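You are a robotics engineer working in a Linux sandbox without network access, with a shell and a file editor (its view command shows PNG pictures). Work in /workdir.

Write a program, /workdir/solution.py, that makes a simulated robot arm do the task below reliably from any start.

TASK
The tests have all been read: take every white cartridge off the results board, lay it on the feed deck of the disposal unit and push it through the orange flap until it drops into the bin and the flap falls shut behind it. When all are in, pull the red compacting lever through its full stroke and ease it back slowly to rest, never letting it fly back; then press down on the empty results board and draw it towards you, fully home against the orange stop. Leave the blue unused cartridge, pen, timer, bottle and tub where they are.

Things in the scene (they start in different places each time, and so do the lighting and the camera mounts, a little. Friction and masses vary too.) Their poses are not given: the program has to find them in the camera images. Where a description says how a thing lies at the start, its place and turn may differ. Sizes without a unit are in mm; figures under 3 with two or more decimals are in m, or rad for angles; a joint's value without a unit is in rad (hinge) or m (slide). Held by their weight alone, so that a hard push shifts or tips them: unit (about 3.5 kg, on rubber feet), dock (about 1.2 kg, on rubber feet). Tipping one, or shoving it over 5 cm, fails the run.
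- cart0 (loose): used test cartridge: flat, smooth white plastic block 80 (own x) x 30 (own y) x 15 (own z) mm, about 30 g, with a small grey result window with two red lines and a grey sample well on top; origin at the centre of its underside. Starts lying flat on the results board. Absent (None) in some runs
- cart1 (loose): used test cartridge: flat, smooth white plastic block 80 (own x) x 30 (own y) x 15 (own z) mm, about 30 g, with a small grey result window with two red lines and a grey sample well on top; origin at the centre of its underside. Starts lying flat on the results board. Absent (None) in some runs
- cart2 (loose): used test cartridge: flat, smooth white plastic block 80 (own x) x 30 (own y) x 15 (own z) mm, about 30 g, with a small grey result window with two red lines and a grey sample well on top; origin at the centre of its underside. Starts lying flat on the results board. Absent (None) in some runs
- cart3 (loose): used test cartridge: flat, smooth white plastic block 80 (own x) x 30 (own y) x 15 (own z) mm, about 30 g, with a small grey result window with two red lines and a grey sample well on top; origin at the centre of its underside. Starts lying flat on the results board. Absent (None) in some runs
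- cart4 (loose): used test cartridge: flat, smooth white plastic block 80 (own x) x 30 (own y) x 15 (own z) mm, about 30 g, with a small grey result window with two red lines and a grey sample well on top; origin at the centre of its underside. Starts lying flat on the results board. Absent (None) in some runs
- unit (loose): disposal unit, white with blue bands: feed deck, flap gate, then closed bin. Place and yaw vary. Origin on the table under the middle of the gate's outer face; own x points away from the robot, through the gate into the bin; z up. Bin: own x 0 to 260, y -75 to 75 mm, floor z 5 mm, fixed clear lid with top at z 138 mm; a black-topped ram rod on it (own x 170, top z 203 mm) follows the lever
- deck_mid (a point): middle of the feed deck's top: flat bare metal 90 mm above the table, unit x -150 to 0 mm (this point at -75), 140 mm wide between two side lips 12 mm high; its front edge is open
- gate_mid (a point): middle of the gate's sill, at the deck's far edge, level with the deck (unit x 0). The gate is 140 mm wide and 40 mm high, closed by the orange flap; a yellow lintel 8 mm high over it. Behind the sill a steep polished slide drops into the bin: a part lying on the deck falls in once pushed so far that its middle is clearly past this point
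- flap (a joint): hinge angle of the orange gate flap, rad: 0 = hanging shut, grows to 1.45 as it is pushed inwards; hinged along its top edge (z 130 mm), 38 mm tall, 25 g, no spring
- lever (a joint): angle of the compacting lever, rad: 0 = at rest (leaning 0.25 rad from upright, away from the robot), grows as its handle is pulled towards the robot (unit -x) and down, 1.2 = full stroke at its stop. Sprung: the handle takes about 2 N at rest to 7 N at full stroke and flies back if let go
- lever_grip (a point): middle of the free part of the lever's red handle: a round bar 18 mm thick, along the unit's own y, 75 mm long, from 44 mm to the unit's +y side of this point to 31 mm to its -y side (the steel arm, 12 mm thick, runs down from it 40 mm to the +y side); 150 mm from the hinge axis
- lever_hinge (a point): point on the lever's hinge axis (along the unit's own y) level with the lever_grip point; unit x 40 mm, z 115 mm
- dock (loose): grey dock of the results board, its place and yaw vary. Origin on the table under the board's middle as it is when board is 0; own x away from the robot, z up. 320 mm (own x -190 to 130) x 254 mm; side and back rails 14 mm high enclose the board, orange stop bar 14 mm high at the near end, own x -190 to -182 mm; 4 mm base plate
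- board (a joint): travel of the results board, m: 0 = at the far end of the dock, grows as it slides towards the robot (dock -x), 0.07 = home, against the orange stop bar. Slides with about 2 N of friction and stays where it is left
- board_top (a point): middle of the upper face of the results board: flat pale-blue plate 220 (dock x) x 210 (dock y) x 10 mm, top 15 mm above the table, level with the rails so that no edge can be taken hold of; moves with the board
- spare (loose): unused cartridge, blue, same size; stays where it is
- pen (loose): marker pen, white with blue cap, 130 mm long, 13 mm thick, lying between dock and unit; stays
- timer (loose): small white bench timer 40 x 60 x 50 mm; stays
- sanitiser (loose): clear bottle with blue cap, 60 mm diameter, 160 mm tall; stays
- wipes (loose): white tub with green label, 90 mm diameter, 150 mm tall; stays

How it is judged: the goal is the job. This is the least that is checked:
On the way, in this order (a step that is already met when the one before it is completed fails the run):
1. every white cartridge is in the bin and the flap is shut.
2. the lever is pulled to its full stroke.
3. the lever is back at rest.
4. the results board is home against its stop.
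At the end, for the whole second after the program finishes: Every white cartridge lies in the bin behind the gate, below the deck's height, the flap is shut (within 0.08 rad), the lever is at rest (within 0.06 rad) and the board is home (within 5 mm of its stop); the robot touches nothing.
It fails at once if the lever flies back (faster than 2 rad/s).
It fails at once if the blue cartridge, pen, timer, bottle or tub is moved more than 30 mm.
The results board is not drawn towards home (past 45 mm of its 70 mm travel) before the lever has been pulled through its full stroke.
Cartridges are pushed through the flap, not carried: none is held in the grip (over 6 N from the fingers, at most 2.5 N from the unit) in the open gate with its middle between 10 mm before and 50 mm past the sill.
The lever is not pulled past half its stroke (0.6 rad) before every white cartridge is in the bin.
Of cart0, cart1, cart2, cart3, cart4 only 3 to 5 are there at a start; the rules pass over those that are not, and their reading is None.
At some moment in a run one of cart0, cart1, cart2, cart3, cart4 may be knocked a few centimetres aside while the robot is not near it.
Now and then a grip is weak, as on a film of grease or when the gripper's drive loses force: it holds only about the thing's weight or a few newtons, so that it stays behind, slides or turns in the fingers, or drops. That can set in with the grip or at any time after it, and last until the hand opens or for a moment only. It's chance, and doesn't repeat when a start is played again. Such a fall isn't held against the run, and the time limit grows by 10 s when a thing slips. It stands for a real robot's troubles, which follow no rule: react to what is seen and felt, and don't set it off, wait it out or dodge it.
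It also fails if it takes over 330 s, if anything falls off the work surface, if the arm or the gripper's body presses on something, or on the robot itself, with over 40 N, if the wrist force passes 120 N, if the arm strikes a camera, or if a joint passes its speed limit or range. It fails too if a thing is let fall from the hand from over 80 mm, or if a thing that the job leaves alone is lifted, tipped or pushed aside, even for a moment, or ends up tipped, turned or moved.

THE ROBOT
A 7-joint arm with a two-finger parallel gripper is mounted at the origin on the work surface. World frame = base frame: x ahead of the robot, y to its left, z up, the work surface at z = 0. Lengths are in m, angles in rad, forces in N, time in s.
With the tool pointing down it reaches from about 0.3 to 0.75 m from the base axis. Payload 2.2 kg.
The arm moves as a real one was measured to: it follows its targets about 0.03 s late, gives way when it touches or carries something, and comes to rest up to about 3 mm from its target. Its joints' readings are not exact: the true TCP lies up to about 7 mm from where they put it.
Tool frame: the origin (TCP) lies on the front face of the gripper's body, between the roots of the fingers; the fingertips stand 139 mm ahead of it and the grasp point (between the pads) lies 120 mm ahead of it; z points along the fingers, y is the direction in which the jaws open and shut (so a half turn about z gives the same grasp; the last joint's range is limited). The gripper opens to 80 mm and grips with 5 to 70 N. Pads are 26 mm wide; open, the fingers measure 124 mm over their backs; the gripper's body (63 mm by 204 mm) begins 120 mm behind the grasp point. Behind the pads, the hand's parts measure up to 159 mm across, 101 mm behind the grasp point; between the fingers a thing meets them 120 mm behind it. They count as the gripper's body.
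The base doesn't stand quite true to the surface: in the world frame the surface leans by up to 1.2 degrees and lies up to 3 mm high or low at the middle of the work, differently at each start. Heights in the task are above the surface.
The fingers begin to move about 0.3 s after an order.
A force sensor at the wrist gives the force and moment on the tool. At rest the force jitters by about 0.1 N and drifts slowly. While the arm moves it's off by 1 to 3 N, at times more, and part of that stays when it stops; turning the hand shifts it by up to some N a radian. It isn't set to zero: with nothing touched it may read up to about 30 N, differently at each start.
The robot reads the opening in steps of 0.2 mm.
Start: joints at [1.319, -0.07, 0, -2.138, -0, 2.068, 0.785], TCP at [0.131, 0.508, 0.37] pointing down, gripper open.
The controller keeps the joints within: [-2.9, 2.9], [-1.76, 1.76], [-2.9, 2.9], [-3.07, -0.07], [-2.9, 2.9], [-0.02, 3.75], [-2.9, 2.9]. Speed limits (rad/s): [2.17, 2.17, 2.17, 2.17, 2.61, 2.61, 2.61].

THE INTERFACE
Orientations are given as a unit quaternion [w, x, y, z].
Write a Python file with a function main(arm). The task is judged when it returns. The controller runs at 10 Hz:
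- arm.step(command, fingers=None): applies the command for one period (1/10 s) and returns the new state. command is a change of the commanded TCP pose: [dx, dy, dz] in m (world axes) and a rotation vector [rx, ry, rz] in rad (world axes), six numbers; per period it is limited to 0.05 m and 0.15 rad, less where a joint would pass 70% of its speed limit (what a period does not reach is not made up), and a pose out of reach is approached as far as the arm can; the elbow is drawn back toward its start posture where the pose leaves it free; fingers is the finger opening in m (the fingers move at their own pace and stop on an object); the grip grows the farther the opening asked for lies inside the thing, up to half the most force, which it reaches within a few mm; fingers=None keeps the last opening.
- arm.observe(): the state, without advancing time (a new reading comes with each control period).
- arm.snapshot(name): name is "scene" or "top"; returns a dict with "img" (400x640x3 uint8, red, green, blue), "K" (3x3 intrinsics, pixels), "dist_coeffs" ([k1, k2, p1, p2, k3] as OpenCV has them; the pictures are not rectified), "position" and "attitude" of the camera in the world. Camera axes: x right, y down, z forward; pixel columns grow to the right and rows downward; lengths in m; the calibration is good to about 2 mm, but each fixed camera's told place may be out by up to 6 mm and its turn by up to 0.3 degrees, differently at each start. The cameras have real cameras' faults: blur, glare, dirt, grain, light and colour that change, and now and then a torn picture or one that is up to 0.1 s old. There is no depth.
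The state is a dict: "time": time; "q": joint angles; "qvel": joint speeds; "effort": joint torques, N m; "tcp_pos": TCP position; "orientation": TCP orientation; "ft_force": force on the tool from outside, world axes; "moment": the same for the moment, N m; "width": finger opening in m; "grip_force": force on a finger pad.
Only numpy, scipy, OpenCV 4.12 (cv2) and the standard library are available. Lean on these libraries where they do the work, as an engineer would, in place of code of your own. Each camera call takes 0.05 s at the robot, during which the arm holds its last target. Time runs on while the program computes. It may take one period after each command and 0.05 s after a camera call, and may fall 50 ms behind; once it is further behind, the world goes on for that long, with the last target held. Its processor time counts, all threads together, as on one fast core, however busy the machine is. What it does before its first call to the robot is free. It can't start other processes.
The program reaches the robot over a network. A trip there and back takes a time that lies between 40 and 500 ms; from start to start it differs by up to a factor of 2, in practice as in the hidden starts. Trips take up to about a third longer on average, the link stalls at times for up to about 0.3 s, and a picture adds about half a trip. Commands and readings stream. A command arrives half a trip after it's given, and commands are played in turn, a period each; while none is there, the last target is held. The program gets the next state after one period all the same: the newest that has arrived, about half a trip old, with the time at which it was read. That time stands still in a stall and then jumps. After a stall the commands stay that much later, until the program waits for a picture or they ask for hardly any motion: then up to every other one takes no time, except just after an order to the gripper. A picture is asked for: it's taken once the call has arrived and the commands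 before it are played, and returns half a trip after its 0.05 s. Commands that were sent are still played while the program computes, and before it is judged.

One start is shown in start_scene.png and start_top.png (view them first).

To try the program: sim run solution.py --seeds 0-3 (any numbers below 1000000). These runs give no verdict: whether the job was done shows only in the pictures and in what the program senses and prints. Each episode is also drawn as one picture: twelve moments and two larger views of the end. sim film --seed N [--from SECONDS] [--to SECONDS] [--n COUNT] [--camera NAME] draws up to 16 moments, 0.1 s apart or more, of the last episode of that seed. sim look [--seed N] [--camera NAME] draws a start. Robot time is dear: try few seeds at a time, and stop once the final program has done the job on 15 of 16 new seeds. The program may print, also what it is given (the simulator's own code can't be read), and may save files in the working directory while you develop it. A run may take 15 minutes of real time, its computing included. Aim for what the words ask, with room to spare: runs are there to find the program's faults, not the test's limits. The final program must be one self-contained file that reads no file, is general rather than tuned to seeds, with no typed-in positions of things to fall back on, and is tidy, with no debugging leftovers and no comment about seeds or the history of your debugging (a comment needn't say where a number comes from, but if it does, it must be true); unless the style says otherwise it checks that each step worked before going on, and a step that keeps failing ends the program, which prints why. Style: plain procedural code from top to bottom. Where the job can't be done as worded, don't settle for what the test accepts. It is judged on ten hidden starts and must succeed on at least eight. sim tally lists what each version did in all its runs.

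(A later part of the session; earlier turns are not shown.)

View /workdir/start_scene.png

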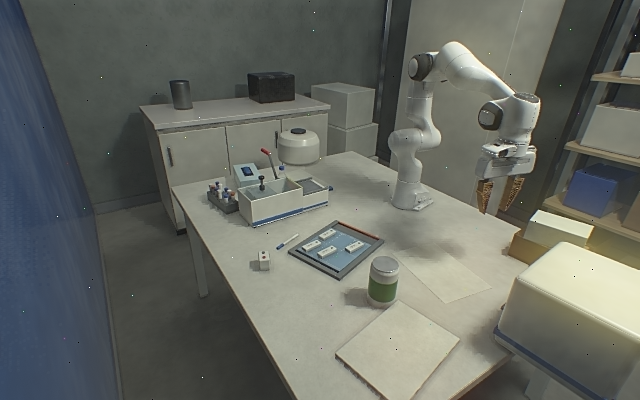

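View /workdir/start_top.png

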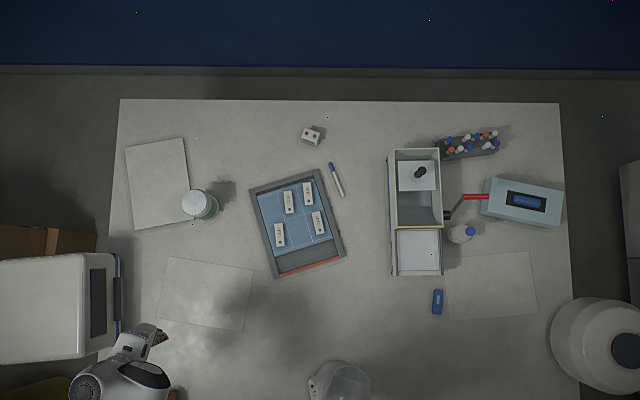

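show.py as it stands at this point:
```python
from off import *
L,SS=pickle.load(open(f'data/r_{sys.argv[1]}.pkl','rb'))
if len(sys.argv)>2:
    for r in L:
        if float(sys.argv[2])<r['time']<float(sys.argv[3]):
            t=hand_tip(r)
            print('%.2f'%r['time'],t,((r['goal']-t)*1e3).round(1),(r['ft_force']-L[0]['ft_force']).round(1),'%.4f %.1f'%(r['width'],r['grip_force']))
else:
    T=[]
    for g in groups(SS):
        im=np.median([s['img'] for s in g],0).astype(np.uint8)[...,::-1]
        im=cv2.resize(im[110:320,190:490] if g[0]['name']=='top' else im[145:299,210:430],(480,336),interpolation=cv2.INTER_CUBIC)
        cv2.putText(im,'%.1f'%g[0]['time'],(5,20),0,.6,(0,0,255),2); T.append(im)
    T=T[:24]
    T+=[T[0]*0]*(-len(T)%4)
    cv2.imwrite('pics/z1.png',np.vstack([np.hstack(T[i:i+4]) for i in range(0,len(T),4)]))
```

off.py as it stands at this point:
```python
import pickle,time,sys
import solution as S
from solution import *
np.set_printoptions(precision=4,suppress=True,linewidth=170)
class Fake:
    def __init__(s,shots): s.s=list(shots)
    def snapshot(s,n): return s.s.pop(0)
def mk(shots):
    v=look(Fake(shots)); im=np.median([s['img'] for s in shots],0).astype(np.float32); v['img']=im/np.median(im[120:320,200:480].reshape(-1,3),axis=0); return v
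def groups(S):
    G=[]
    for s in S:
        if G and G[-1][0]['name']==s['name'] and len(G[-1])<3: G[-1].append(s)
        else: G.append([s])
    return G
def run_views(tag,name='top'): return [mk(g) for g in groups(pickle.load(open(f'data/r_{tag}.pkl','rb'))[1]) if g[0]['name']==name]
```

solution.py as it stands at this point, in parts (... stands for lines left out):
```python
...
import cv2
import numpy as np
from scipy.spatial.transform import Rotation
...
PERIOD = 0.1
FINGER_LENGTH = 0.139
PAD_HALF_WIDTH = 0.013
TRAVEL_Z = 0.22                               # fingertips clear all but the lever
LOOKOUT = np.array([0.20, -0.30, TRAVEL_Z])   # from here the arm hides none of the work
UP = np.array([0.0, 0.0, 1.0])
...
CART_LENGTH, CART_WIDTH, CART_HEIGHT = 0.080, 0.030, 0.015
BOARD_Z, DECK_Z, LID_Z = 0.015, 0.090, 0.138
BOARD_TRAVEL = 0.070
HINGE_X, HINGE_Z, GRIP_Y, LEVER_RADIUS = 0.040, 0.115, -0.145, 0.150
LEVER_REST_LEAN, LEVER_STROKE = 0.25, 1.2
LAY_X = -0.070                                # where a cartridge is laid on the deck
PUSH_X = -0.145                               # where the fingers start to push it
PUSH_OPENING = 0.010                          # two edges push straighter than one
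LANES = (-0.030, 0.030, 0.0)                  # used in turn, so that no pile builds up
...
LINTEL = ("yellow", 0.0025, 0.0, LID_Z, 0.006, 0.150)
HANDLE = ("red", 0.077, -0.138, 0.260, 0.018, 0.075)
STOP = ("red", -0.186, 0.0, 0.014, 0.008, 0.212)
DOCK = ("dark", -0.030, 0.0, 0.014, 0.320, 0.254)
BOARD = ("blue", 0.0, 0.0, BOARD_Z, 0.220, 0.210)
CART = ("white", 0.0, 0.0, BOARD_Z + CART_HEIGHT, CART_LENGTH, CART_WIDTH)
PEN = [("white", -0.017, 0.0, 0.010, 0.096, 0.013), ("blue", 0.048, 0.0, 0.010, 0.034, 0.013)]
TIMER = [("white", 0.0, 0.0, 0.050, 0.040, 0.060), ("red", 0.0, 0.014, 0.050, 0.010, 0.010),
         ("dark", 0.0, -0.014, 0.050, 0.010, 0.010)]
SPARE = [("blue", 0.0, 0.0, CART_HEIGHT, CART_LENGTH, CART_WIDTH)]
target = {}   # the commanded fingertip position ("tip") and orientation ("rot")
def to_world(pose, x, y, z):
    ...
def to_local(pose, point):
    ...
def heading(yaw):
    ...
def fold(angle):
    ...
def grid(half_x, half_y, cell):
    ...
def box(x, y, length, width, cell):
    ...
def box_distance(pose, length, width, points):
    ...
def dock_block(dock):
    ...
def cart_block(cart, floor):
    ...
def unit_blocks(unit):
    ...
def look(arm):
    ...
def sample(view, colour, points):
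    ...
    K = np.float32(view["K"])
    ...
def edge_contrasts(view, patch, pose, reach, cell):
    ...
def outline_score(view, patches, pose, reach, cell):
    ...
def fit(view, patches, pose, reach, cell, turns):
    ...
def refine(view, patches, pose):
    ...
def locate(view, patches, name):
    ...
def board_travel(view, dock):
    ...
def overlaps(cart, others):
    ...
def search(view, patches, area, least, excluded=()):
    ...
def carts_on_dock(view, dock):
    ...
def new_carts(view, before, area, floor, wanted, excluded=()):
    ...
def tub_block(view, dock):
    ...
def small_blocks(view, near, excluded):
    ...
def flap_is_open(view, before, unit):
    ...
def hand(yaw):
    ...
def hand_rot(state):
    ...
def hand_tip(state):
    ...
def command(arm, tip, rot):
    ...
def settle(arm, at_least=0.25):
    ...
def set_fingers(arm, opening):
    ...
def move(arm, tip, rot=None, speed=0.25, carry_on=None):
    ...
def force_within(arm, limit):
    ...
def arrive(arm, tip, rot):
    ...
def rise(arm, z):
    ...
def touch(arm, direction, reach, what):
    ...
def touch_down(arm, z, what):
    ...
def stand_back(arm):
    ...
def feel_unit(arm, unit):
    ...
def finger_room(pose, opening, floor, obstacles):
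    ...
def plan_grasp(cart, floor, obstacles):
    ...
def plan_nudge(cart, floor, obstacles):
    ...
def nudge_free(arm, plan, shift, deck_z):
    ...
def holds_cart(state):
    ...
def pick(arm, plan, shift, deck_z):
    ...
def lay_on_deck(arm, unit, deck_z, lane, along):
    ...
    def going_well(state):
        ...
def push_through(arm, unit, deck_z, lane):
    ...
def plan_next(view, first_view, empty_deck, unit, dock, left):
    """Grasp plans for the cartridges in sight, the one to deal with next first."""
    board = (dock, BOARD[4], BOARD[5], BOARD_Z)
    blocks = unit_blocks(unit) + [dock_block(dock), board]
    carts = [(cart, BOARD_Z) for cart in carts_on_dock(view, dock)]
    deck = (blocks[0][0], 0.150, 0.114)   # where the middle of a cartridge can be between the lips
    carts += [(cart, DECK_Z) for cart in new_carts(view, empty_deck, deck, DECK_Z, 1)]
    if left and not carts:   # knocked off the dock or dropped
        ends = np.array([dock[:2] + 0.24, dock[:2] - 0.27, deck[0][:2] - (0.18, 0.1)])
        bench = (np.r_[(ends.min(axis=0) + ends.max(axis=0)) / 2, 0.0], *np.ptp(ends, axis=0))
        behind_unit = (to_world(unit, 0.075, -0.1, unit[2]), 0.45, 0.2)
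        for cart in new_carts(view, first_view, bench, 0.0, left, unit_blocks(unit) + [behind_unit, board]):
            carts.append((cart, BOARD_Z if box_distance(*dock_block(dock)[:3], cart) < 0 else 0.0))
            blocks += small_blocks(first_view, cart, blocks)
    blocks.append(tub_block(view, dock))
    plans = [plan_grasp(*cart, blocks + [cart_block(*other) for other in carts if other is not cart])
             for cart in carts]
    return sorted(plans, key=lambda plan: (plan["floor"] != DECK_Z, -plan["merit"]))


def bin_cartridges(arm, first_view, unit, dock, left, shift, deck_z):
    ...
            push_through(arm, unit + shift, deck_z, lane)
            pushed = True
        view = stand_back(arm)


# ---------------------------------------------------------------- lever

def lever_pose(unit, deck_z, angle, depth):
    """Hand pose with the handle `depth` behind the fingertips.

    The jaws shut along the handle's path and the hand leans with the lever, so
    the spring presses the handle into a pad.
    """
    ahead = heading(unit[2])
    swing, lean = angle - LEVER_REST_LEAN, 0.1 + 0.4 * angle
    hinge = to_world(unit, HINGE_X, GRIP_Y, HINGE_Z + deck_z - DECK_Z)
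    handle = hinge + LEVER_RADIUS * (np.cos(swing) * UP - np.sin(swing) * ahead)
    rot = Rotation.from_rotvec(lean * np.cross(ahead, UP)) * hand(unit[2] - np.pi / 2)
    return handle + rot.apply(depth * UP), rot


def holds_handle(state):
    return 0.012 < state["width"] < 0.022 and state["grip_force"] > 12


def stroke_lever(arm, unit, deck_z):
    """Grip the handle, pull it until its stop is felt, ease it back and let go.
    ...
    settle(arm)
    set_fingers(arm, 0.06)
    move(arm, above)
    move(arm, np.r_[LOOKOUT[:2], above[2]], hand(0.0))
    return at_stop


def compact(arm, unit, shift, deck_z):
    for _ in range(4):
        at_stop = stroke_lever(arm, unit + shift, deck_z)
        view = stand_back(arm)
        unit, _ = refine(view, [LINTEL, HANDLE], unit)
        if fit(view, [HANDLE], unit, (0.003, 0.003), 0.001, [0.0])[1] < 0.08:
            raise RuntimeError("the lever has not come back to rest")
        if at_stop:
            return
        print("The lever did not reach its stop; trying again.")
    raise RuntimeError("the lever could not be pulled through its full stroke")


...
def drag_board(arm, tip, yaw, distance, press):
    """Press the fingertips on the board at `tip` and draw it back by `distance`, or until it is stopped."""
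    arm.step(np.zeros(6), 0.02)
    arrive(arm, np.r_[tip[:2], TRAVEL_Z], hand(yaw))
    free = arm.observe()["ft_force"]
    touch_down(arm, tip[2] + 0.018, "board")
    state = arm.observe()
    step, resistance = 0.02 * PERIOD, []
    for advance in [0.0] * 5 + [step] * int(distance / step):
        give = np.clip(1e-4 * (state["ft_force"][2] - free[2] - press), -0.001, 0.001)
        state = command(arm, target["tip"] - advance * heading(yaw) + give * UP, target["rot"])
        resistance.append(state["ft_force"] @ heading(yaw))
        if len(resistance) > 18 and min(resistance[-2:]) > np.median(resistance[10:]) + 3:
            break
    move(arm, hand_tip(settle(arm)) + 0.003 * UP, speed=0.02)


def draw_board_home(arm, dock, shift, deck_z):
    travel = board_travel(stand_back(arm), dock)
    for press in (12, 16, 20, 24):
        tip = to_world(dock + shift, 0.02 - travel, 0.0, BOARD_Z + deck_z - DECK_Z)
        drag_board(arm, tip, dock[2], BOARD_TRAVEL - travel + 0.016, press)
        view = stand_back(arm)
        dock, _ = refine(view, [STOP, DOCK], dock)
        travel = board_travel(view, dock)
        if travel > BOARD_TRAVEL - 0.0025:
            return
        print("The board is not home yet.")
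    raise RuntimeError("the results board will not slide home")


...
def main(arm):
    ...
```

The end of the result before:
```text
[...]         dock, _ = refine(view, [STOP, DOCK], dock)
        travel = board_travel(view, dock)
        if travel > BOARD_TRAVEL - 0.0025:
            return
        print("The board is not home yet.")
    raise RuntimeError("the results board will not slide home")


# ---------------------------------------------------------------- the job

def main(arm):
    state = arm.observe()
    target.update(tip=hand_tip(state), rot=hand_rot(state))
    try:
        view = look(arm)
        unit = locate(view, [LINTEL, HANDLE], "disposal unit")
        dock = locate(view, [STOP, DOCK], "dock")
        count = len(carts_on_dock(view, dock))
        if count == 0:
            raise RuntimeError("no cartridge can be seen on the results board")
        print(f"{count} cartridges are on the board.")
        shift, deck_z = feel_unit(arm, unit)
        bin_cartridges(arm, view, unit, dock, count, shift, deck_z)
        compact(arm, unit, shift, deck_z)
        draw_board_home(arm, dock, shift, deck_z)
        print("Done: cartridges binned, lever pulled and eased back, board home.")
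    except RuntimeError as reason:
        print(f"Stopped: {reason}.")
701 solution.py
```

```bash
cd /workdir; python3 show.py k57085826 109.2 111; python3 show.py m45739683 97 98.6; python3 - <<'E'
s=open('solution.py').read()
def rep(a,b):
    global s
    assert s.count(a)==1,a
    s=s.replace(a,b)
rep('if left and not carts:   # knocked off the dock or dropped','if not carts:   # one may have been knocked off the dock, or dropped')
rep('''        for cart in new_carts(view, first_view, bench, 0.0, left, unit_blocks(unit) + [behind_unit, board]):''','''        excluded = unit_blocks(unit) + [behind_unit, board]
        for cart in new_carts(view, first_view, bench, 0.0, max(left, 1), excluded):''')
open('solution.py','w').write(s)
E
sed -i "s/^TRACE=.*/TRACE='stroke_lever board_travel'/" log.py; cat solution.py log.py > dev.py; time sim run dev.py --seeds 100-107 > a1.txt; grep -v "is in the bin\|printed\|drawn" a1.txt;  python3 audit.py $(grep ' log ' a1.txt | awk '{print $2}')
```

View /workdir/pics/z1.png

```text
109.30 [0.5651 0.1872 0.0198] [-0.3 -1.1 -0.1] [-0.1  1.   0.4] 0.0450 0.3
109.40 [0.5651 0.1872 0.0198] [-0.4 -1.1 -0.1] [-0.3  0.9  0.4] 0.0354 0.3
109.50 [0.5653 0.1867 0.0198] [-0.5 -0.6 -0.1] [-0.3  0.4  0.5] 0.0271 35.0
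109.60 [0.5653 0.1867 0.0198] [-0.5 -0.6 -0. ] [-0.2  0.4  1.1] 0.0268 35.0
109.70 [0.5653 0.1866 0.0198] [-0.5 -0.5  3.1] [-0.6  0.2  0.9] 0.0290 8.2
109.80 [0.5653 0.1865 0.0198] [-0.5 -0.4 12. ] [-0.5  0.2  0.6] 0.0300 0.8
109.90 [0.5658 0.1865 0.0208] [-1.  -0.4 24.7] [-0.3  0.3 -0.7] 0.0300 0.5
110.00 [0.5663 0.1865 0.0268] [-1.5 -0.5 35.5] [-0.4  0.1 -1.4] 0.0298 0.6
110.10 [0.5666 0.1866 0.0407] [-1.8 -0.5 39.5] [-0.5 -0.1 -0.1] 0.0224 0.0
110.20 [0.5665 0.1867 0.0591] [-1.7 -0.6 37.9] [ 0.2  0.4 -0.1] 0.0076 0.0
110.30 [0.5663 0.1866 0.0775] [-1.4 -0.5 17. ] [0.2 0.4 0.2] 0.0054 0.0
110.40 [0.5661 0.1865 0.0944] [-0.9 -0.3 -6.8] [-0.4  0.3  0.1] 0.0049 0.0
110.50 [0.5652 0.1864 0.102 ] [  0.4  -0.  -23.9] [-0.4  0.2  2.7] 0.0049 0.0
110.60 [0.5634 0.186  0.0922] [  2.7   0.6 -23.6] [-0.5 -0.6  0.5] 0.0049 0.0
110.70 [0.5648 0.1864 0.0786] [  1.6   0.3 -16.9] [-0.7  0.4 -1. ] 0.0049 0.0
110.80 [0.5658 0.1867 0.0694] [  0.8   0.  -10.2] [-0.1  0.1 -1.2] 0.0049 0.0
110.91 [0.5659 0.1868 0.0627] [ 0.6 -0.2 -3.5] [-0.2  0.4 -0.6] 0.0049 0.0
97.03 [0.5199 0.0782 0.0189] [-0.6 -0.3  0.3] [ 0.7 -0.1 -0.2] 0.0487 0.0
97.13 [0.5199 0.0782 0.0189] [-0.6 -0.3  0.3] [ 1.  -0.2 -0. ] 0.0386 0.0
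97.22 [0.5199 0.0781 0.0189] [-0.6 -0.3  0.3] [ 1.  -0.2 -0.2] 0.0298 1.6
97.33 [0.5198 0.0781 0.0189] [-0.6 -0.3  0.3] [ 0.7 -0.1  0.4] 0.0278 35.0
97.42 [0.5199 0.0781 0.0189] [-0.6 -0.3  0.3] [ 0.9 -0.2  0.3] 0.0276 19.4
97.53 [0.5199 0.0782 0.0189] [-0.6 -0.3  2.3] [ 1.  -0.1 -0.1] 0.0295 3.0
97.62 [0.5199 0.0782 0.0191] [-0.6 -0.3  7.9] [ 0.9 -0.2 -0.5] 0.0295 2.8
97.72 [0.5201 0.0782 0.0211] [-0.8 -0.3 15. ] [ 1.  -0.3 -1.6] 0.0295 2.8
97.83 [0.5204 0.0781 0.0281] [-1.2 -0.3 20. ] [ 1.2 -0.4 -1.4] 0.0290 2.8
97.93 [0.5206 0.0781 0.0407] [-1.4 -0.2 21.3] [ 1.3  0.  -0.8] 0.0133 0.0
98.03 [0.5206 0.0781 0.0543] [-1.4 -0.3 22.7] [ 1.   0.  -0.4] 0.0059 0.0
98.12 [0.5206 0.0781 0.0675] [-1.2 -0.2  6.2] [ 0.9 -1.1 -0.3] 0.0052 0.0
98.22 [0.5203 0.0781 0.0802] [ -0.3  -0.1 -14.5] [ 1.3 -0.2  3.4] 0.0049 0.0
98.33 [0.5184 0.0781 0.0767] [  2.1   0.  -19.1] [ 1.4 -0.1  1.6] 0.0049 0.0
98.42 [0.5183 0.0782 0.0638] [ 2.4 -0.1 -9.5] [ 0.8  0.4 -0.4] 0.0049 0.0
98.53 [0.5201 0.0784 0.0526] [ 0.6 -0.3  1.7] [ 1.2 -0.4 -2.1] 0.0049 0.0
seed 100: ran (212.66 s, 4.86 s of it while the program computed)
  peaks (forces smoothed over 0.04 s; joint_speed as a share of its limit): {'wrist_N': 17.41, 'joint_speed': 0.47}
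    5 cartridges are on the board.
    The cartridge slipped on the way to the deck.
    190.6 stroke_lever True 
    193.3 board_travel 0.00600000000000002 
    211.2 board_travel 0.071 
    Done: cartridges binned, lever pulled and eased back, board home.
    log 96263983
seed 101: ran (216.77 s, 4.24 s of it while the program computed)
  peaks (forces smoothed over 0.04 s; joint_speed as a share of its limit): {'wrist_N': 16.92, 'joint_speed': 0.51}
    5 cartridges are on the board.
    The cartridge slipped on the way to the deck.
    193.5 stroke_lever True 
    197.0 board_travel 0.007999999999999991 
    215.3 board_travel 0.06999999999999998 
    Done: cartridges binned, lever pulled and eased back, board home.
    log 56039330
seed 102: ran (202.96 s, 4.12 s of it while the program computed)
  peaks (forces smoothed over 0.04 s; joint_speed as a share of its limit): {'wrist_N': 17.24, 'joint_speed': 0.5}
    4 cartridges are on the board.
    There is no room for the fingers; pushing a cartridge free.
    The grip missed or is weak.
    181.4 stroke_lever True 
    184.2 board_travel 0.004999999999999954 
    201.4 board_travel 0.07000000000000009 
    Done: cartridges binned, lever pulled and eased back, board home.
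    log 93770003
seed 103: ran (184.33 s, 4.12 s of it while the program computed)
  peaks (forces smoothed over 0.04 s; joint_speed as a share of its limit): {'wrist_N': 15.07, 'joint_speed': 0.49}
    4 cartridges are on the board.
    The grip missed or is weak.
    162.4 stroke_lever True 
    165.3 board_travel 0.0030000000000000243 
    182.9 board_travel 0.07299999999999998 
    Done: cartridges binned, lever pulled and eased back, board home.
    log 58953301
seed 104: ran (174.76 s, 4.02 s of it while the program computed)
  peaks (forces smoothed over 0.04 s; joint_speed as a share of its limit): {'wrist_N': 20.59, 'joint_speed': 0.47}
    4 cartridges are on the board.
    152.1 stroke_lever True 
    155.0 board_travel 0.003999999999999965 
    173.3 board_travel 0.07 
    Done: cartridges binned, lever pulled and eased back, board home.
    log 77951802
seed 105: ran (146.07 s, 3.02 s of it while the program computed)
  peaks (forces smoothed over 0.04 s; joint_speed as a share of its limit): {'wrist_N': 19.48, 'joint_speed': 0.49}
    3 cartridges are on the board.
    124.1 stroke_lever True 
    126.8 board_travel 0.004000000000000043 
    144.7 board_travel 0.07100000000000001 
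    Done: cartridges binned, lever pulled and eased back, board home.
    log 84166715
seed 106: ran (176.94 s, 4.57 s of it while the program computed)
  peaks (forces smoothed over 0.04 s; joint_speed as a share of its limit): {'wrist_N': 15.95, 'joint_speed': 0.53}
    4 cartridges are on the board.
    155.0 stroke_lever True 
    157.8 board_travel 0.008999999999999998 
    175.5 board_travel 0.06999999999999999 
    Done: cartridges binned, lever pulled and eased back, board home.
    log 62800146
seed 107: ran (149.22 s, 3.25 s of it while the program computed)
  peaks (forces smoothed over 0.04 s; joint_speed as a share of its limit): {'wrist_N': 16.09, 'joint_speed': 0.52}
    3 cartridges are on the board.
    127.2 stroke_lever True 
    129.9 board_travel 0.001999999999999995 
    147.8 board_travel 0.07099999999999997 
    Done: cartridges binned, lever pulled and eased back, board home.
    log 84742225
8 run
96263983 unit moved [0. 0. 0.] dock [1. 1. 3.] flap 0.000 deck [0] stroke 1.218 w 0.0130-0.0130 g 35 weak [60.6] [109.6] 5
56039330 unit moved [ -3.   1. -11.] dock [-5. -0. -4.] flap 0.000 deck [0] stroke 1.231 w 0.0130-0.0130 g 35 weak [137.8] [138.1] 4
93770003 unit moved [0. 0. 0.] dock [-3.  1.  4.] flap 0.000 deck [0] stroke 1.223 w 0.0130-0.0130 g 35 weak [99.4] [99.8] 6
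58953301 unit moved [0. 0. 0.] dock [ 1. -1. -4.] flap 0.005 deck [0] stroke 1.214 w 0.0148-0.0148 g 35 weak [] [] 0
77951802 unit moved [0. 0. 0.] dock [0. 0. 0.] flap 0.000 deck [0] stroke 1.222 w 0.0148-0.0148 g 35 weak [85.0] [85.0] 1
84166715 unit moved [0. 0. 0.] dock [-1.  0. -4.] flap 0.000 deck [0] stroke 1.219 w 0.0130-0.0130 g 35 weak [31.2] [64.3] 95
62800146 unit moved [0. 0. 0.] dock [-4. -0.  0.] flap 0.000 deck [0] stroke 1.215 w 0.0130-0.0130 g 35 weak [32.8] [121.4] 121
84742225 unit moved [0. 0. 0.] dock [1. 0. 4.] flap 0.000 deck [0] stroke 1.208 w 0.0148-0.0148 g 35 weak [] [] 0

real	9m48.594s
user	0m0.051s
sys	0m0.019s
```

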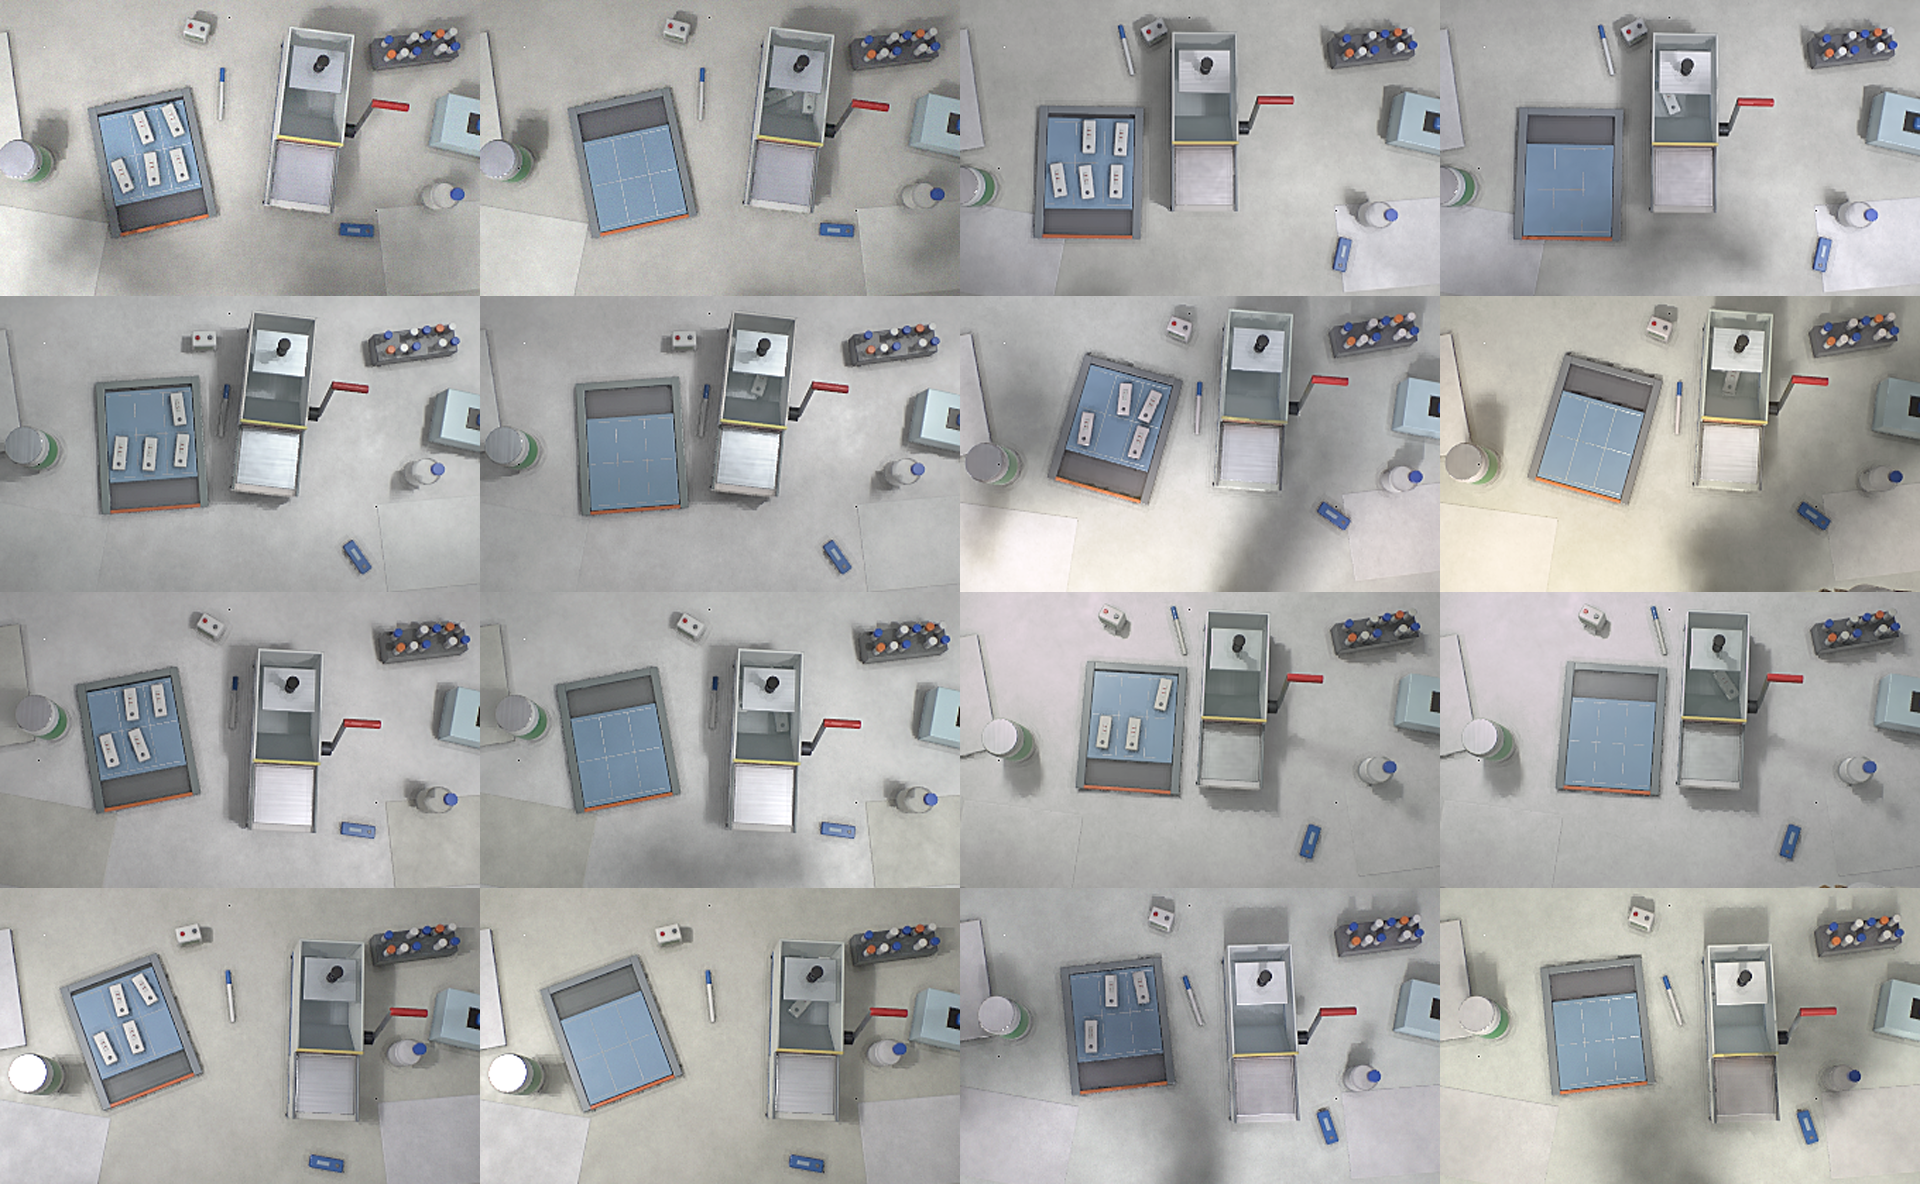

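```bash
cd /workdir; cat > v14.py <<'E'
from off import *
for t in sys.argv[1:]:
    V=run_views(t); u=locate(V[0],[LINTEL,HANDLE],''); k=locate(V[0],[STOP,DOCK],''); print(t)
    def sh(v,c,h):
        P=to_world(c,*grid(*h,.001),.03); a,b=[sample(w,'shade',P) for w in (V[0],v)]; a,b=[x-cv2.GaussianBlur(x,(0,0),8) for x in (a,b)]
        m=cv2.matchTemplate(b,a[15:-15,15:-15],cv2.TM_CCOEFF_NORMED); return np.array(np.unravel_index(m.argmax(),m.shape))-15
    for v in V[1:]:
        print('  %.0f'%v['time'],'told',((v['position']-V[0]['position'])*1e3).round(1),'rack',sh(v,(.8,-.48,0),(.08,.14)),'pad',sh(v,(.65,.62,0),(.2,.15)),'unit',sh(v,to_world(u,.05,0,u[2]),(.24,.1)),'stop',sh(v,to_world(k,-.2,0,k[2]),(.032,.16)))
E
python3 v14.py 56039330 93770003 62800146; python3 show.py 62800146 31 41 | awk 'NR%8==0'; python3 show.py 62800146 168 172 | awk 'NR%2==0'; python3 show.py 56039330 137 140 | awk 'NR%3==0'
```

```text
56039330
  23 told [0. 0. 0.] rack [0 0] pad [0 0] unit [0 0] stop [0 0]
  49 told [0. 0. 0.] rack [0 0] pad [0 0] unit [0 0] stop [0 0]
  76 told [0. 0. 0.] rack [0 0] pad [0 0] unit [0 0] stop [0 0]
  102 told [0. 0. 0.] rack [0 0] pad [0 0] unit [0 0] stop [0 0]
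  128 told [0. 0. 0.] rack [0 0] pad [0 0] unit [0 0] stop [0 0]
  144 told [0. 0. 0.] rack [0 0] pad [0 0] unit [0 0] stop [0 0]
  169 told [0. 0. 0.] rack [0 0] pad [0 0] unit [0 0] stop [0 0]
  196 told [0. 0. 0.] rack [0 0] pad [0 0] unit [-3  0] stop [0 0]
  197 told [0. 0. 0.] rack [0 0] pad [0 0] unit [-3  0] stop [0 0]
  215 told [0. 0. 0.] rack [0 0] pad [0 0] unit [-3  0] stop [-5  0]
93770003
  22 told [0. 0. 0.] rack [0 0] pad [0 0] unit [0 0] stop [0 0]
  48 told [0. 0. 0.] rack [0 0] pad [0 0] unit [0 0] stop [0 0]
  72 told [0. 0. 0.] rack [0 0] pad [0 0] unit [0 0] stop [0 0]
  90 told [0. 0. 0.] rack [0 0] pad [0 0] unit [0 0] stop [0 0]
  105 told [0. 0. 0.] rack [0 0] pad [0 0] unit [0 0] stop [0 0]
  131 told [0. 0. 0.] rack [0 0] pad [0 0] unit [0 0] stop [0 0]
  157 told [0. 0. 0.] rack [0 0] pad [0 0] unit [0 0] stop [0 0]
  183 told [0. 0. 0.] rack [0 0] pad [0 0] unit [0 0] stop [0 0]
  184 told [0. 0. 0.] rack [0 0] pad [0 0] unit [0 0] stop [0 0]
  201 told [0. 0. 0.] rack [0 0] pad [0 0] unit [0 0] stop [-3  0]
62800146
  23 told [0. 0. 0.] rack [0 0] pad [0 0] unit [0 0] stop [0 0]
  51 told [0. 0. 0.] rack [0 0] pad [0 0] unit [0 0] stop [0 0]
  78 told [0. 0. 0.] rack [0 0] pad [0 0] unit [0 0] stop [0 0]
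  104 told [0. 0. 0.] rack [0 0] pad [0 0] unit [0 0] stop [0 0]
  130 told [0. 0. 0.] rack [0 0] pad [0 0] unit [0 0] stop [0 0]
  157 told [0. 0. 0.] rack [0 0] pad [0 0] unit [0 0] stop [0 0]
  158 told [0. 0. 0.] rack [0 0] pad [0 0] unit [0 0] stop [0 0]
  175 told [0. 0. 0.] rack [0 0] pad [0 0] unit [0 0] stop [-4 -1]
31.75 [0.6754 0.2137 0.0218] [ 0.3 -0.1  2. ] [-1.3 -0.6  7. ] 0.0519 3.4
32.55 [0.6762 0.214  0.0235] [-0.5 -0.4  0.3] [-0.  -0.1  0.4] 0.0278 35.0
33.35 [0.6765 0.214  0.0463] [-0.8 -0.5 12.9] [ 0.3 -0.1  0. ] 0.0276 20.9
34.15 [0.6623 0.1993 0.0637] [-20.9 -20.6   0.2] [-0.2  1.1  0.4] 0.0276 20.9
34.95 [0.5598 0.0944 0.0636] [-34.8 -33.4   0.3] [ 0.7  0.2 -0.2] 0.0276 20.9
35.76 [ 0.4465 -0.0182  0.0636] [-15.7 -16.1   0.3] [ 0.2  0.6 -0.5] 0.0276 20.9
36.56 [ 0.4231 -0.0499  0.0865] [-1.8 -9.7 28.7] [ 0.6 -1.2 -0.8] 0.0276 20.9
37.35 [ 0.4236 -0.0868  0.1275] [  4.8 -32.3  -0.4] [0.6 0.  0.1] 0.0276 20.9
38.16 [ 0.4402 -0.2176  0.1271] [  3.4 -19.8   0. ] [ 0.1 -0.6 -0.2] 0.0276 20.9
38.96 [ 0.4433 -0.2438  0.1009] [ 1.1 -0.5 -1.8] [ 0.2 -0.7 -0.9] 0.0276 20.9
39.75 [ 0.4438 -0.2433  0.0956] [ 0.7 -0.9 -4. ] [ 0.4 -0.3  0.2] 0.0276 20.9
40.56 [ 0.4449 -0.244   0.0864] [-0.5 -0.3 -5.3] [ 0.  -0.2  6.7] 0.0278 21.0
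168.13 [0.5773 0.2408 0.0186] [-10.1  -3.   -6.6] [ 2.4 -0.6 11.5] 0.0199 5.7
168.33 [0.5736 0.2393 0.0185] [-10.1  -2.9  -6.6] [ 2.6 -0.6 11.5] 0.0199 5.8
168.53 [0.5699 0.2378 0.0184] [-10.2  -2.8  -6.6] [ 2.6 -0.7 11.8] 0.0199 5.8
168.73 [0.5662 0.2363 0.0183] [-10.2  -2.8  -6.5] [ 2.7 -1.  11.7] 0.0199 5.8
168.93 [0.5625 0.2348 0.0182] [-10.3  -2.7  -6.5] [ 2.5 -0.6 11.7] 0.0199 5.7
169.13 [0.5588 0.2333 0.0181] [-10.3  -2.6  -6.5] [ 2.8 -0.7 11.3] 0.0199 5.7
169.33 [0.5575 0.2328 0.0181] [-12.7  -3.5  -6.7] [ 5.9  0.3 10.5] 0.0199 5.2
169.53 [0.5557 0.2323 0.0181] [-10.9  -3.   -6.7] [ 7.5  1.3 10.2] 0.0199 5.1
169.72 [0.553  0.2317 0.0181] [-8.2 -2.4 -6.7] [6.6 1.1 9.7] 0.0199 4.9
169.93 [0.553  0.2317 0.0181] [-7.8 -2.3 -6.2] [6.6 1.1 9.8] 0.0199 4.9
170.13 [0.5532 0.2317 0.0183] [-5.2 -1.6 -3.1] [5.5 1.  9.1] 0.0199 4.4
170.33 [0.5531 0.2317 0.0195] [-1.7 -0.5 -0.2] [3.6 0.6 3.8] 0.0199 1.7
170.53 [0.5517 0.2313 0.0205] [1.3 0.3 0.6] [ 0.1  0.1 -0.1] 0.0199 0.0
170.73 [0.5533 0.2318 0.0221] [-0.3 -0.1 12.4] [ 0.2 -0.3 -0.2] 0.0199 0.0
170.93 [0.5549 0.2324 0.0368] [-1.9 -0.7 34. ] [-0.5  0.1 -1.4] 0.0199 0.0
171.13 [0.5548 0.2323 0.0805] [-1.8 -0.7 40.1] [ 0.4  0.4 -1.2] 0.0199 0.0
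171.33 [0.5548 0.2323 0.131 ] [-1.8 -0.7 39.2] [ 1.  -0.3 -0.8] 0.0199 0.0
171.53 [0.5542 0.2321 0.1785] [-1.2 -0.5 28.2] [ 0.4 -0.4  0.8] 0.0199 0.0
171.72 [0.5539 0.232  0.2114] [-0.9 -0.3  8.6] [0.2 0.2 1.1] 0.0199 0.0
171.93 [0.5535 0.2316 0.2207] [-5.7 -7.7 -0.7] [0.6 0.3 0.6] 0.0199 0.0
137.30 [0.4521 0.1734 0.0132] [-0.8 -0.3  0.4] [ 0.5 -0.3  0.1] 0.0499 0.0
137.60 [0.452  0.1735 0.0132] [-0.7 -0.4  0.4] [ 0.3 -0.2  0.5] 0.0278 35.0
137.90 [0.452  0.1735 0.0132] [-0.7 -0.4  6.3] [ 0.4 -0.1  0.2] 0.0298 2.3
138.19 [0.4525 0.1735 0.0186] [-1.1 -0.4 22.7] [ 0.3 -0.2 -0.7] 0.0295 2.3
138.50 [0.4522 0.1735 0.0428] [-0.7 -0.3  6.9] [0.5 0.3 0.4] 0.0057 0.0
138.80 [0.4511 0.173  0.0509] [  1.4   0.5 -15.6] [0.6 0.2 1.2] 0.0049 0.0
139.09 [0.4519 0.1734 0.0338] [0.6 0.1 1.5] [ 0.4 -0.3 -0.8] 0.0049 0.0
139.40 [0.4531 0.1739 0.035 ] [-0.6 -0.3  0.2] [ 0.4 -0.  -0.1] 0.0049 0.0
139.70 [0.4531 0.1738 0.0352] [-0.6 -0.3 27.1] [ 0.5  0.1 -0.4] 0.0049 0.0
```

```bash
cd /workdir; cat > lev.py <<'E'
from off import *
for n,t in enumerate(sys.argv[1:]):
    L,SS=pickle.load(open(f'data/r_{t}.pkl','rb'))
    I=[i for i,r in enumerate(L) if hand_rot(r).apply(UP)[2]>-.997 and r['grip_force']>1 and hand_tip(r)[2]<.27 and hand_tip(r)[2]>.15]
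    f0=L[I[0]-3]['ft_force']; H=[L[i] for i in I]; P=[hand_tip(r)-hand_rot(r).apply(.024*UP) for r in H]
    A=np.array([2*np.arcsin(np.linalg.norm(p-P[2])/.3) for p in P]); m=A.argmax(); F=np.array([r['ft_force']-f0 for r in H])
    print(t,'fx',np.interp([.1,.3,.5,.7,.9,1.1],A[:m],F[:m,0]).round(1),'fz',np.interp([.1,.3,.5,.7,.9,1.1],A[:m],F[:m,2]).round(1),'peak',F[np.linalg.norm(F,axis=1).argmax()].round(1),'minz %.3f'%min(hand_tip(r)[2] for r in H),'vmax %.2f'%(np.abs(A[3:]-A[:-3])/np.maximum(.3,np.array([r['time'] for r in H[3:]])-[r['time'] for r in H[:-3]])).max())
    if n==0:
        for i in range(m-16,m+6,1): print('   %.1f %.3f'%(H[i]['time'],A[i]),F[i].round(1))
E
python3 lev.py 56039330 96263983 93770003 58953301 77951802 84166715 62800146 84742225
```

```text
56039330 fx [3.5 6.8 7.7 7.8 7.9 5. ] fz [-3.8 -5.3 -3.2  0.8  2.8  7.3] peak [ 1.4  1.8 17.3] minz 0.178 vmax 0.37
   181.7 1.171 [2.4 1.1 9.5]
   181.8 1.179 [2.5 0.9 9.8]
   181.9 1.186 [2.6 1.1 9.8]
   182.0 1.194 [ 2.2  1.  10.1]
   182.1 1.201 [ 2.   1.1 10.4]
   182.2 1.211 [ 1.3  1.2 10.2]
   182.3 1.220 [1.9 0.9 9.8]
   182.4 1.225 [ 1.5  1.1 10.2]
   182.5 1.227 [ 1.6  1.3 11.5]
   182.6 1.228 [ 1.8  1.6 12.9]
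   182.7 1.229 [ 1.9  1.5 14.3]
   182.8 1.230 [ 1.7  1.8 15.6]
   182.9 1.231 [ 1.4  1.8 17.1]
   183.0 1.231 [ 1.3  1.8 17. ]
   183.1 1.231 [ 1.4  1.7 17.2]
   183.2 1.231 [ 1.4  1.8 17.3]
   183.3 1.231 [ 1.5  1.9 17.2]
   183.4 1.231 [ 1.6  1.8 17.2]
   183.5 1.230 [ 0.1  1.7 16.8]
   183.6 1.229 [ 2.1  1.2 14.4]
   183.7 1.229 [ 6.   0.1 10.3]
   183.8 1.228 [ 4.9 -0.1  9.3]
96263983 fx [3.4 5.8 7.6 7.4 5.2 1.7] fz [-3.1 -3.  -0.7  1.8  6.5 10.1] peak [ 4.2  1.2 16.9] minz 0.185 vmax 0.37
93770003 fx [3.8 6.3 8.  8.2 8.  4.9] fz [-3.4 -3.6 -2.9 -0.3  2.2  7.1] peak [ 3.7 -0.1 17.1] minz 0.180 vmax 0.37
58953301 fx [3.1 5.4 6.1 6.9 6.3 4.5] fz [-4.7 -3.4 -2.3  0.2  2.8  6.3] peak [ 7.3 -1.5 13. ] minz 0.180 vmax 0.38
77951802 fx [3.6 5.5 6.  5.5 3.9 1.8] fz [-2.8 -2.5 -0.2  3.1  6.3  8.6] peak [ 0.5  3.8 19.9] minz 0.182 vmax 0.38
84166715 fx [3.9 6.  7.4 7.2 6.2 2.4] fz [-2.6 -2.9 -1.6  1.4  4.9  9.6] peak [ 0.2  2.  19.4] minz 0.187 vmax 0.38
62800146 fx [3.5 6.2 7.8 8.6 8.7 6.9] fz [-3.3 -4.4 -3.  -1.   0.6  4.6] peak [ 8.1 -1.5 14. ] minz 0.178 vmax 0.37
84742225 fx [3.6 5.  5.7 5.8 3.7 2.2] fz [-3.2 -2.1  0.3  2.8  6.2  7.3] peak [ 3.5  2.2 15.4] minz 0.186 vmax 0.38
```

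```bash
cd /workdir; python3 - <<'E'
s=open('solution.py').read()
def rep(a,b):
    global s
    assert s.count(a)==1,a
    s=s.replace(a,b)
def between(a,b,new):
    global s
    i=s.index(a); j=s.index(b,i) if b else len(s)
    s=s[:i]+new+s[j:]
rep('def lever_pose(unit, deck_z, angle, depth):','def lever_pose(unit, deck_z, angle, radius=LEVER_RADIUS, depth=0.022):')
rep('hinge + LEVER_RADIUS * (','hinge + radius * (')
between('def holds_handle','def compact','''def lever_loads(unit, angle, force):
    """A force on the hand, split into its parts against the pull and away from the hinge."""
    swing, ahead = angle - LEVER_REST_LEAN, force @ heading(unit[2])
    return np.cos(swing) * ahead + np.sin(swing) * force[2], np.cos(swing) * force[2] - np.sin(swing) * ahead


def give_way(radius, outward):
    """Let the hand's arc follow the handle's, so that the unit is not wrenched."""
    return np.clip(radius + 1e-4 * outward, LEVER_RADIUS - 0.008, LEVER_RADIUS + 0.008)


def holds_handle(state):
    return state["width"] < 0.022 and state["grip_force"] > 6


def stroke_lever(arm, unit, deck_z):
    """Grip the handle, pull it until its stop is felt, ease it back and let go.

    Returns whether the stop was reached.
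    """
    tip, rot = lever_pose(unit, deck_z, 0.0)
    above = lever_pose(unit, deck_z, 0.0, depth=-0.05)[0]
    arm.step(np.zeros(6), 0.05)
    rise(arm, above[2])
    arrive(arm, above, rot)
    arrive(arm, tip, rot)
    free = arm.observe()["ft_force"]
    state = set_fingers(arm, 0.012)   # a moderate grip, as the handle has to turn between the pads

    angle, radius, spring, at_stop = 0.0, LEVER_RADIUS, 0.0, False
    while holds_handle(state) and not at_stop and angle < LEVER_STROKE + 0.15:
        load, outward = lever_loads(unit, angle, state["ft_force"] - free)
        if angle < LEVER_STROKE - 0.02:
            if load > 18:
                break
            spring += 0.3 * (load - spring)
        at_stop = angle > LEVER_STROKE + 0.02 and load > spring + 3.5
        angle += np.clip(min(angle / 2, (LEVER_STROKE - 0.02 - angle) / 5), 0.005, 0.035)
        radius = give_way(radius, outward)
        state = command(arm, *lever_pose(unit, deck_z, angle, radius))

    for back in angle * (1 + np.cos(np.linspace(0, np.pi, 10 + int(angle / 0.03)))) / 2:
        radius = give_way(radius, lever_loads(unit, back, state["ft_force"] - free)[1])
        state = command(arm, *lever_pose(unit, deck_z, back, radius))
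    settle(arm)
    set_fingers(arm, 0.06)
    move(arm, above)
    move(arm, np.r_[LOOKOUT[:2], above[2]], hand(0.0))
    return at_stop


''')
rep('''    step, resistance = 0.02 * PERIOD, []
    for advance in [0.0] * 5 + [step] * int(distance / step):''','''    fast, slow, resistance = 0.02 * PERIOD, 0.007 * PERIOD, []
    for advance in [0.0] * 5 + [fast] * int(distance / fast) + [slow] * 25:''')
rep('and draw it back by `distance`, or until it is stopped."""','and draw it back by `distance`, then creep on to its stop."""')
rep('BOARD_TRAVEL - travel + 0.016','BOARD_TRAVEL - travel')
rep('np.median(resistance[10:]) + 3:','np.median(resistance[10:]) + 2.5:')
open('solution.py','w').write(s)
E
sed -i 's/\.024\*UP/.022*UP/' lev.py audit.py
printf '\ndef bin_cartridges(arm,*a): stand_back(arm)\ndef draw_board_home(*a): pass\n' > skip.py; cat solution.py skip.py log.py > dev.py; sim run dev.py --seeds 12,101,104 > a2.txt; grep -v "printed\|drawn" a2.txt; T=$(grep ' log ' a2.txt | awk '{print $2}'); python3 lev.py $T; python3 audit.py $T
```

```text
seed 12: ran (49.53 s, 1.27 s of it while the program computed)
  peaks (forces smoothed over 0.04 s; joint_speed as a share of its limit): {'wrist_N': 13.36, 'joint_speed': 0.51}
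    4 cartridges are on the board.
    46.1 stroke_lever True 
    Done: cartridges binned, lever pulled and eased back, board home.
    log 53472673
seed 101: ran (49.75 s, 1.62 s of it while the program computed)
  peaks (forces smoothed over 0.04 s; joint_speed as a share of its limit): {'wrist_N': 13.67, 'joint_speed': 0.51}
    5 cartridges are on the board.
    46.5 stroke_lever True 
    Done: cartridges binned, lever pulled and eased back, board home.
    log 56039330
seed 104: ran (49.17 s, 1.49 s of it while the program computed)
  peaks (forces smoothed over 0.04 s; joint_speed as a share of its limit): {'wrist_N': 13.37, 'joint_speed': 0.47}
    4 cartridges are on the board.
    45.9 stroke_lever True 
    Done: cartridges binned, lever pulled and eased back, board home.
    log 77951802
3 run
53472673 fx [3.9 5.4 5.1 4.4 4.2 3.8] fz [-3.4 -0.8  2.1  4.6  6.3  6.4] peak [-0.3 -0.  13.7] minz 0.187 vmax 0.38
   34.6 1.164 [ 4.6 -1.4  5.9]
   34.6 1.169 [ 4.8 -1.6  5.8]
   34.8 1.176 [ 5.7 -2.1  5. ]
   34.9 1.179 [ 6.3 -2.3  4.5]
   35.0 1.183 [ 6.4 -2.5  4.7]
   35.1 1.187 [ 5.7 -2.   5.2]
   35.2 1.191 [ 4.8 -2.1  5.8]
   35.3 1.195 [ 4.1 -2.3  6.6]
   35.4 1.200 [ 2.7 -1.9  7.3]
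   35.5 1.200 [ 2.9 -1.5  8.3]
   35.6 1.201 [ 3.4 -1.3  9.2]
   35.6 1.202 [ 3.9 -1.8  9.5]
   35.8 1.203 [ 5.2 -2.1  9.8]
   35.9 1.204 [ 6.4 -2.1 10.2]
   36.0 1.204 [ 6.6 -2.2 10.4]
   36.1 1.205 [ 6.9 -2.1 11.2]
   36.2 1.205 [ 6.5 -2.  11.6]
   36.3 1.205 [ 6.3 -1.9 11.8]
   36.3 1.205 [ 5.9 -1.7 11.5]
   36.3 1.205 [ 5.9 -1.7 11.5]
   36.5 1.203 [-0.3 -0.  13.7]
   36.7 1.201 [-0.5 -0.1 12. ]
56039330 fx [3.9 5.4 5.7 4.6 3.9 4.5] fz [-3.3 -1.   2.   4.   5.6  5.9] peak [ 5.4 -0.1 12.9] minz 0.180 vmax 0.38
77951802 fx [4.1 5.9 5.2 5.4 4.3 3.9] fz [-2.7 -0.7  2.9  5.2  6.5  6.8] peak [ 6.1  2.9 11.4] minz 0.185 vmax 0.39
53472673 unit moved [ 0.  0. -4.] dock [ 1. -1. -4.] flap -0.001 deck  stroke 1.204 w 0.0148-0.0150 g 35 weak [] [] 0
56039330 unit moved [-0.  1. -8.] dock [0. 0. 0.] flap -0.001 deck  stroke 1.204 w 0.0148-0.0150 g 35 weak [] [] 0
77951802 unit moved [0. 0. 0.] dock [0. 0. 0.] flap 0.000 deck  stroke 1.223 w 0.0148-0.0148 g 35 weak [] [] 0
```

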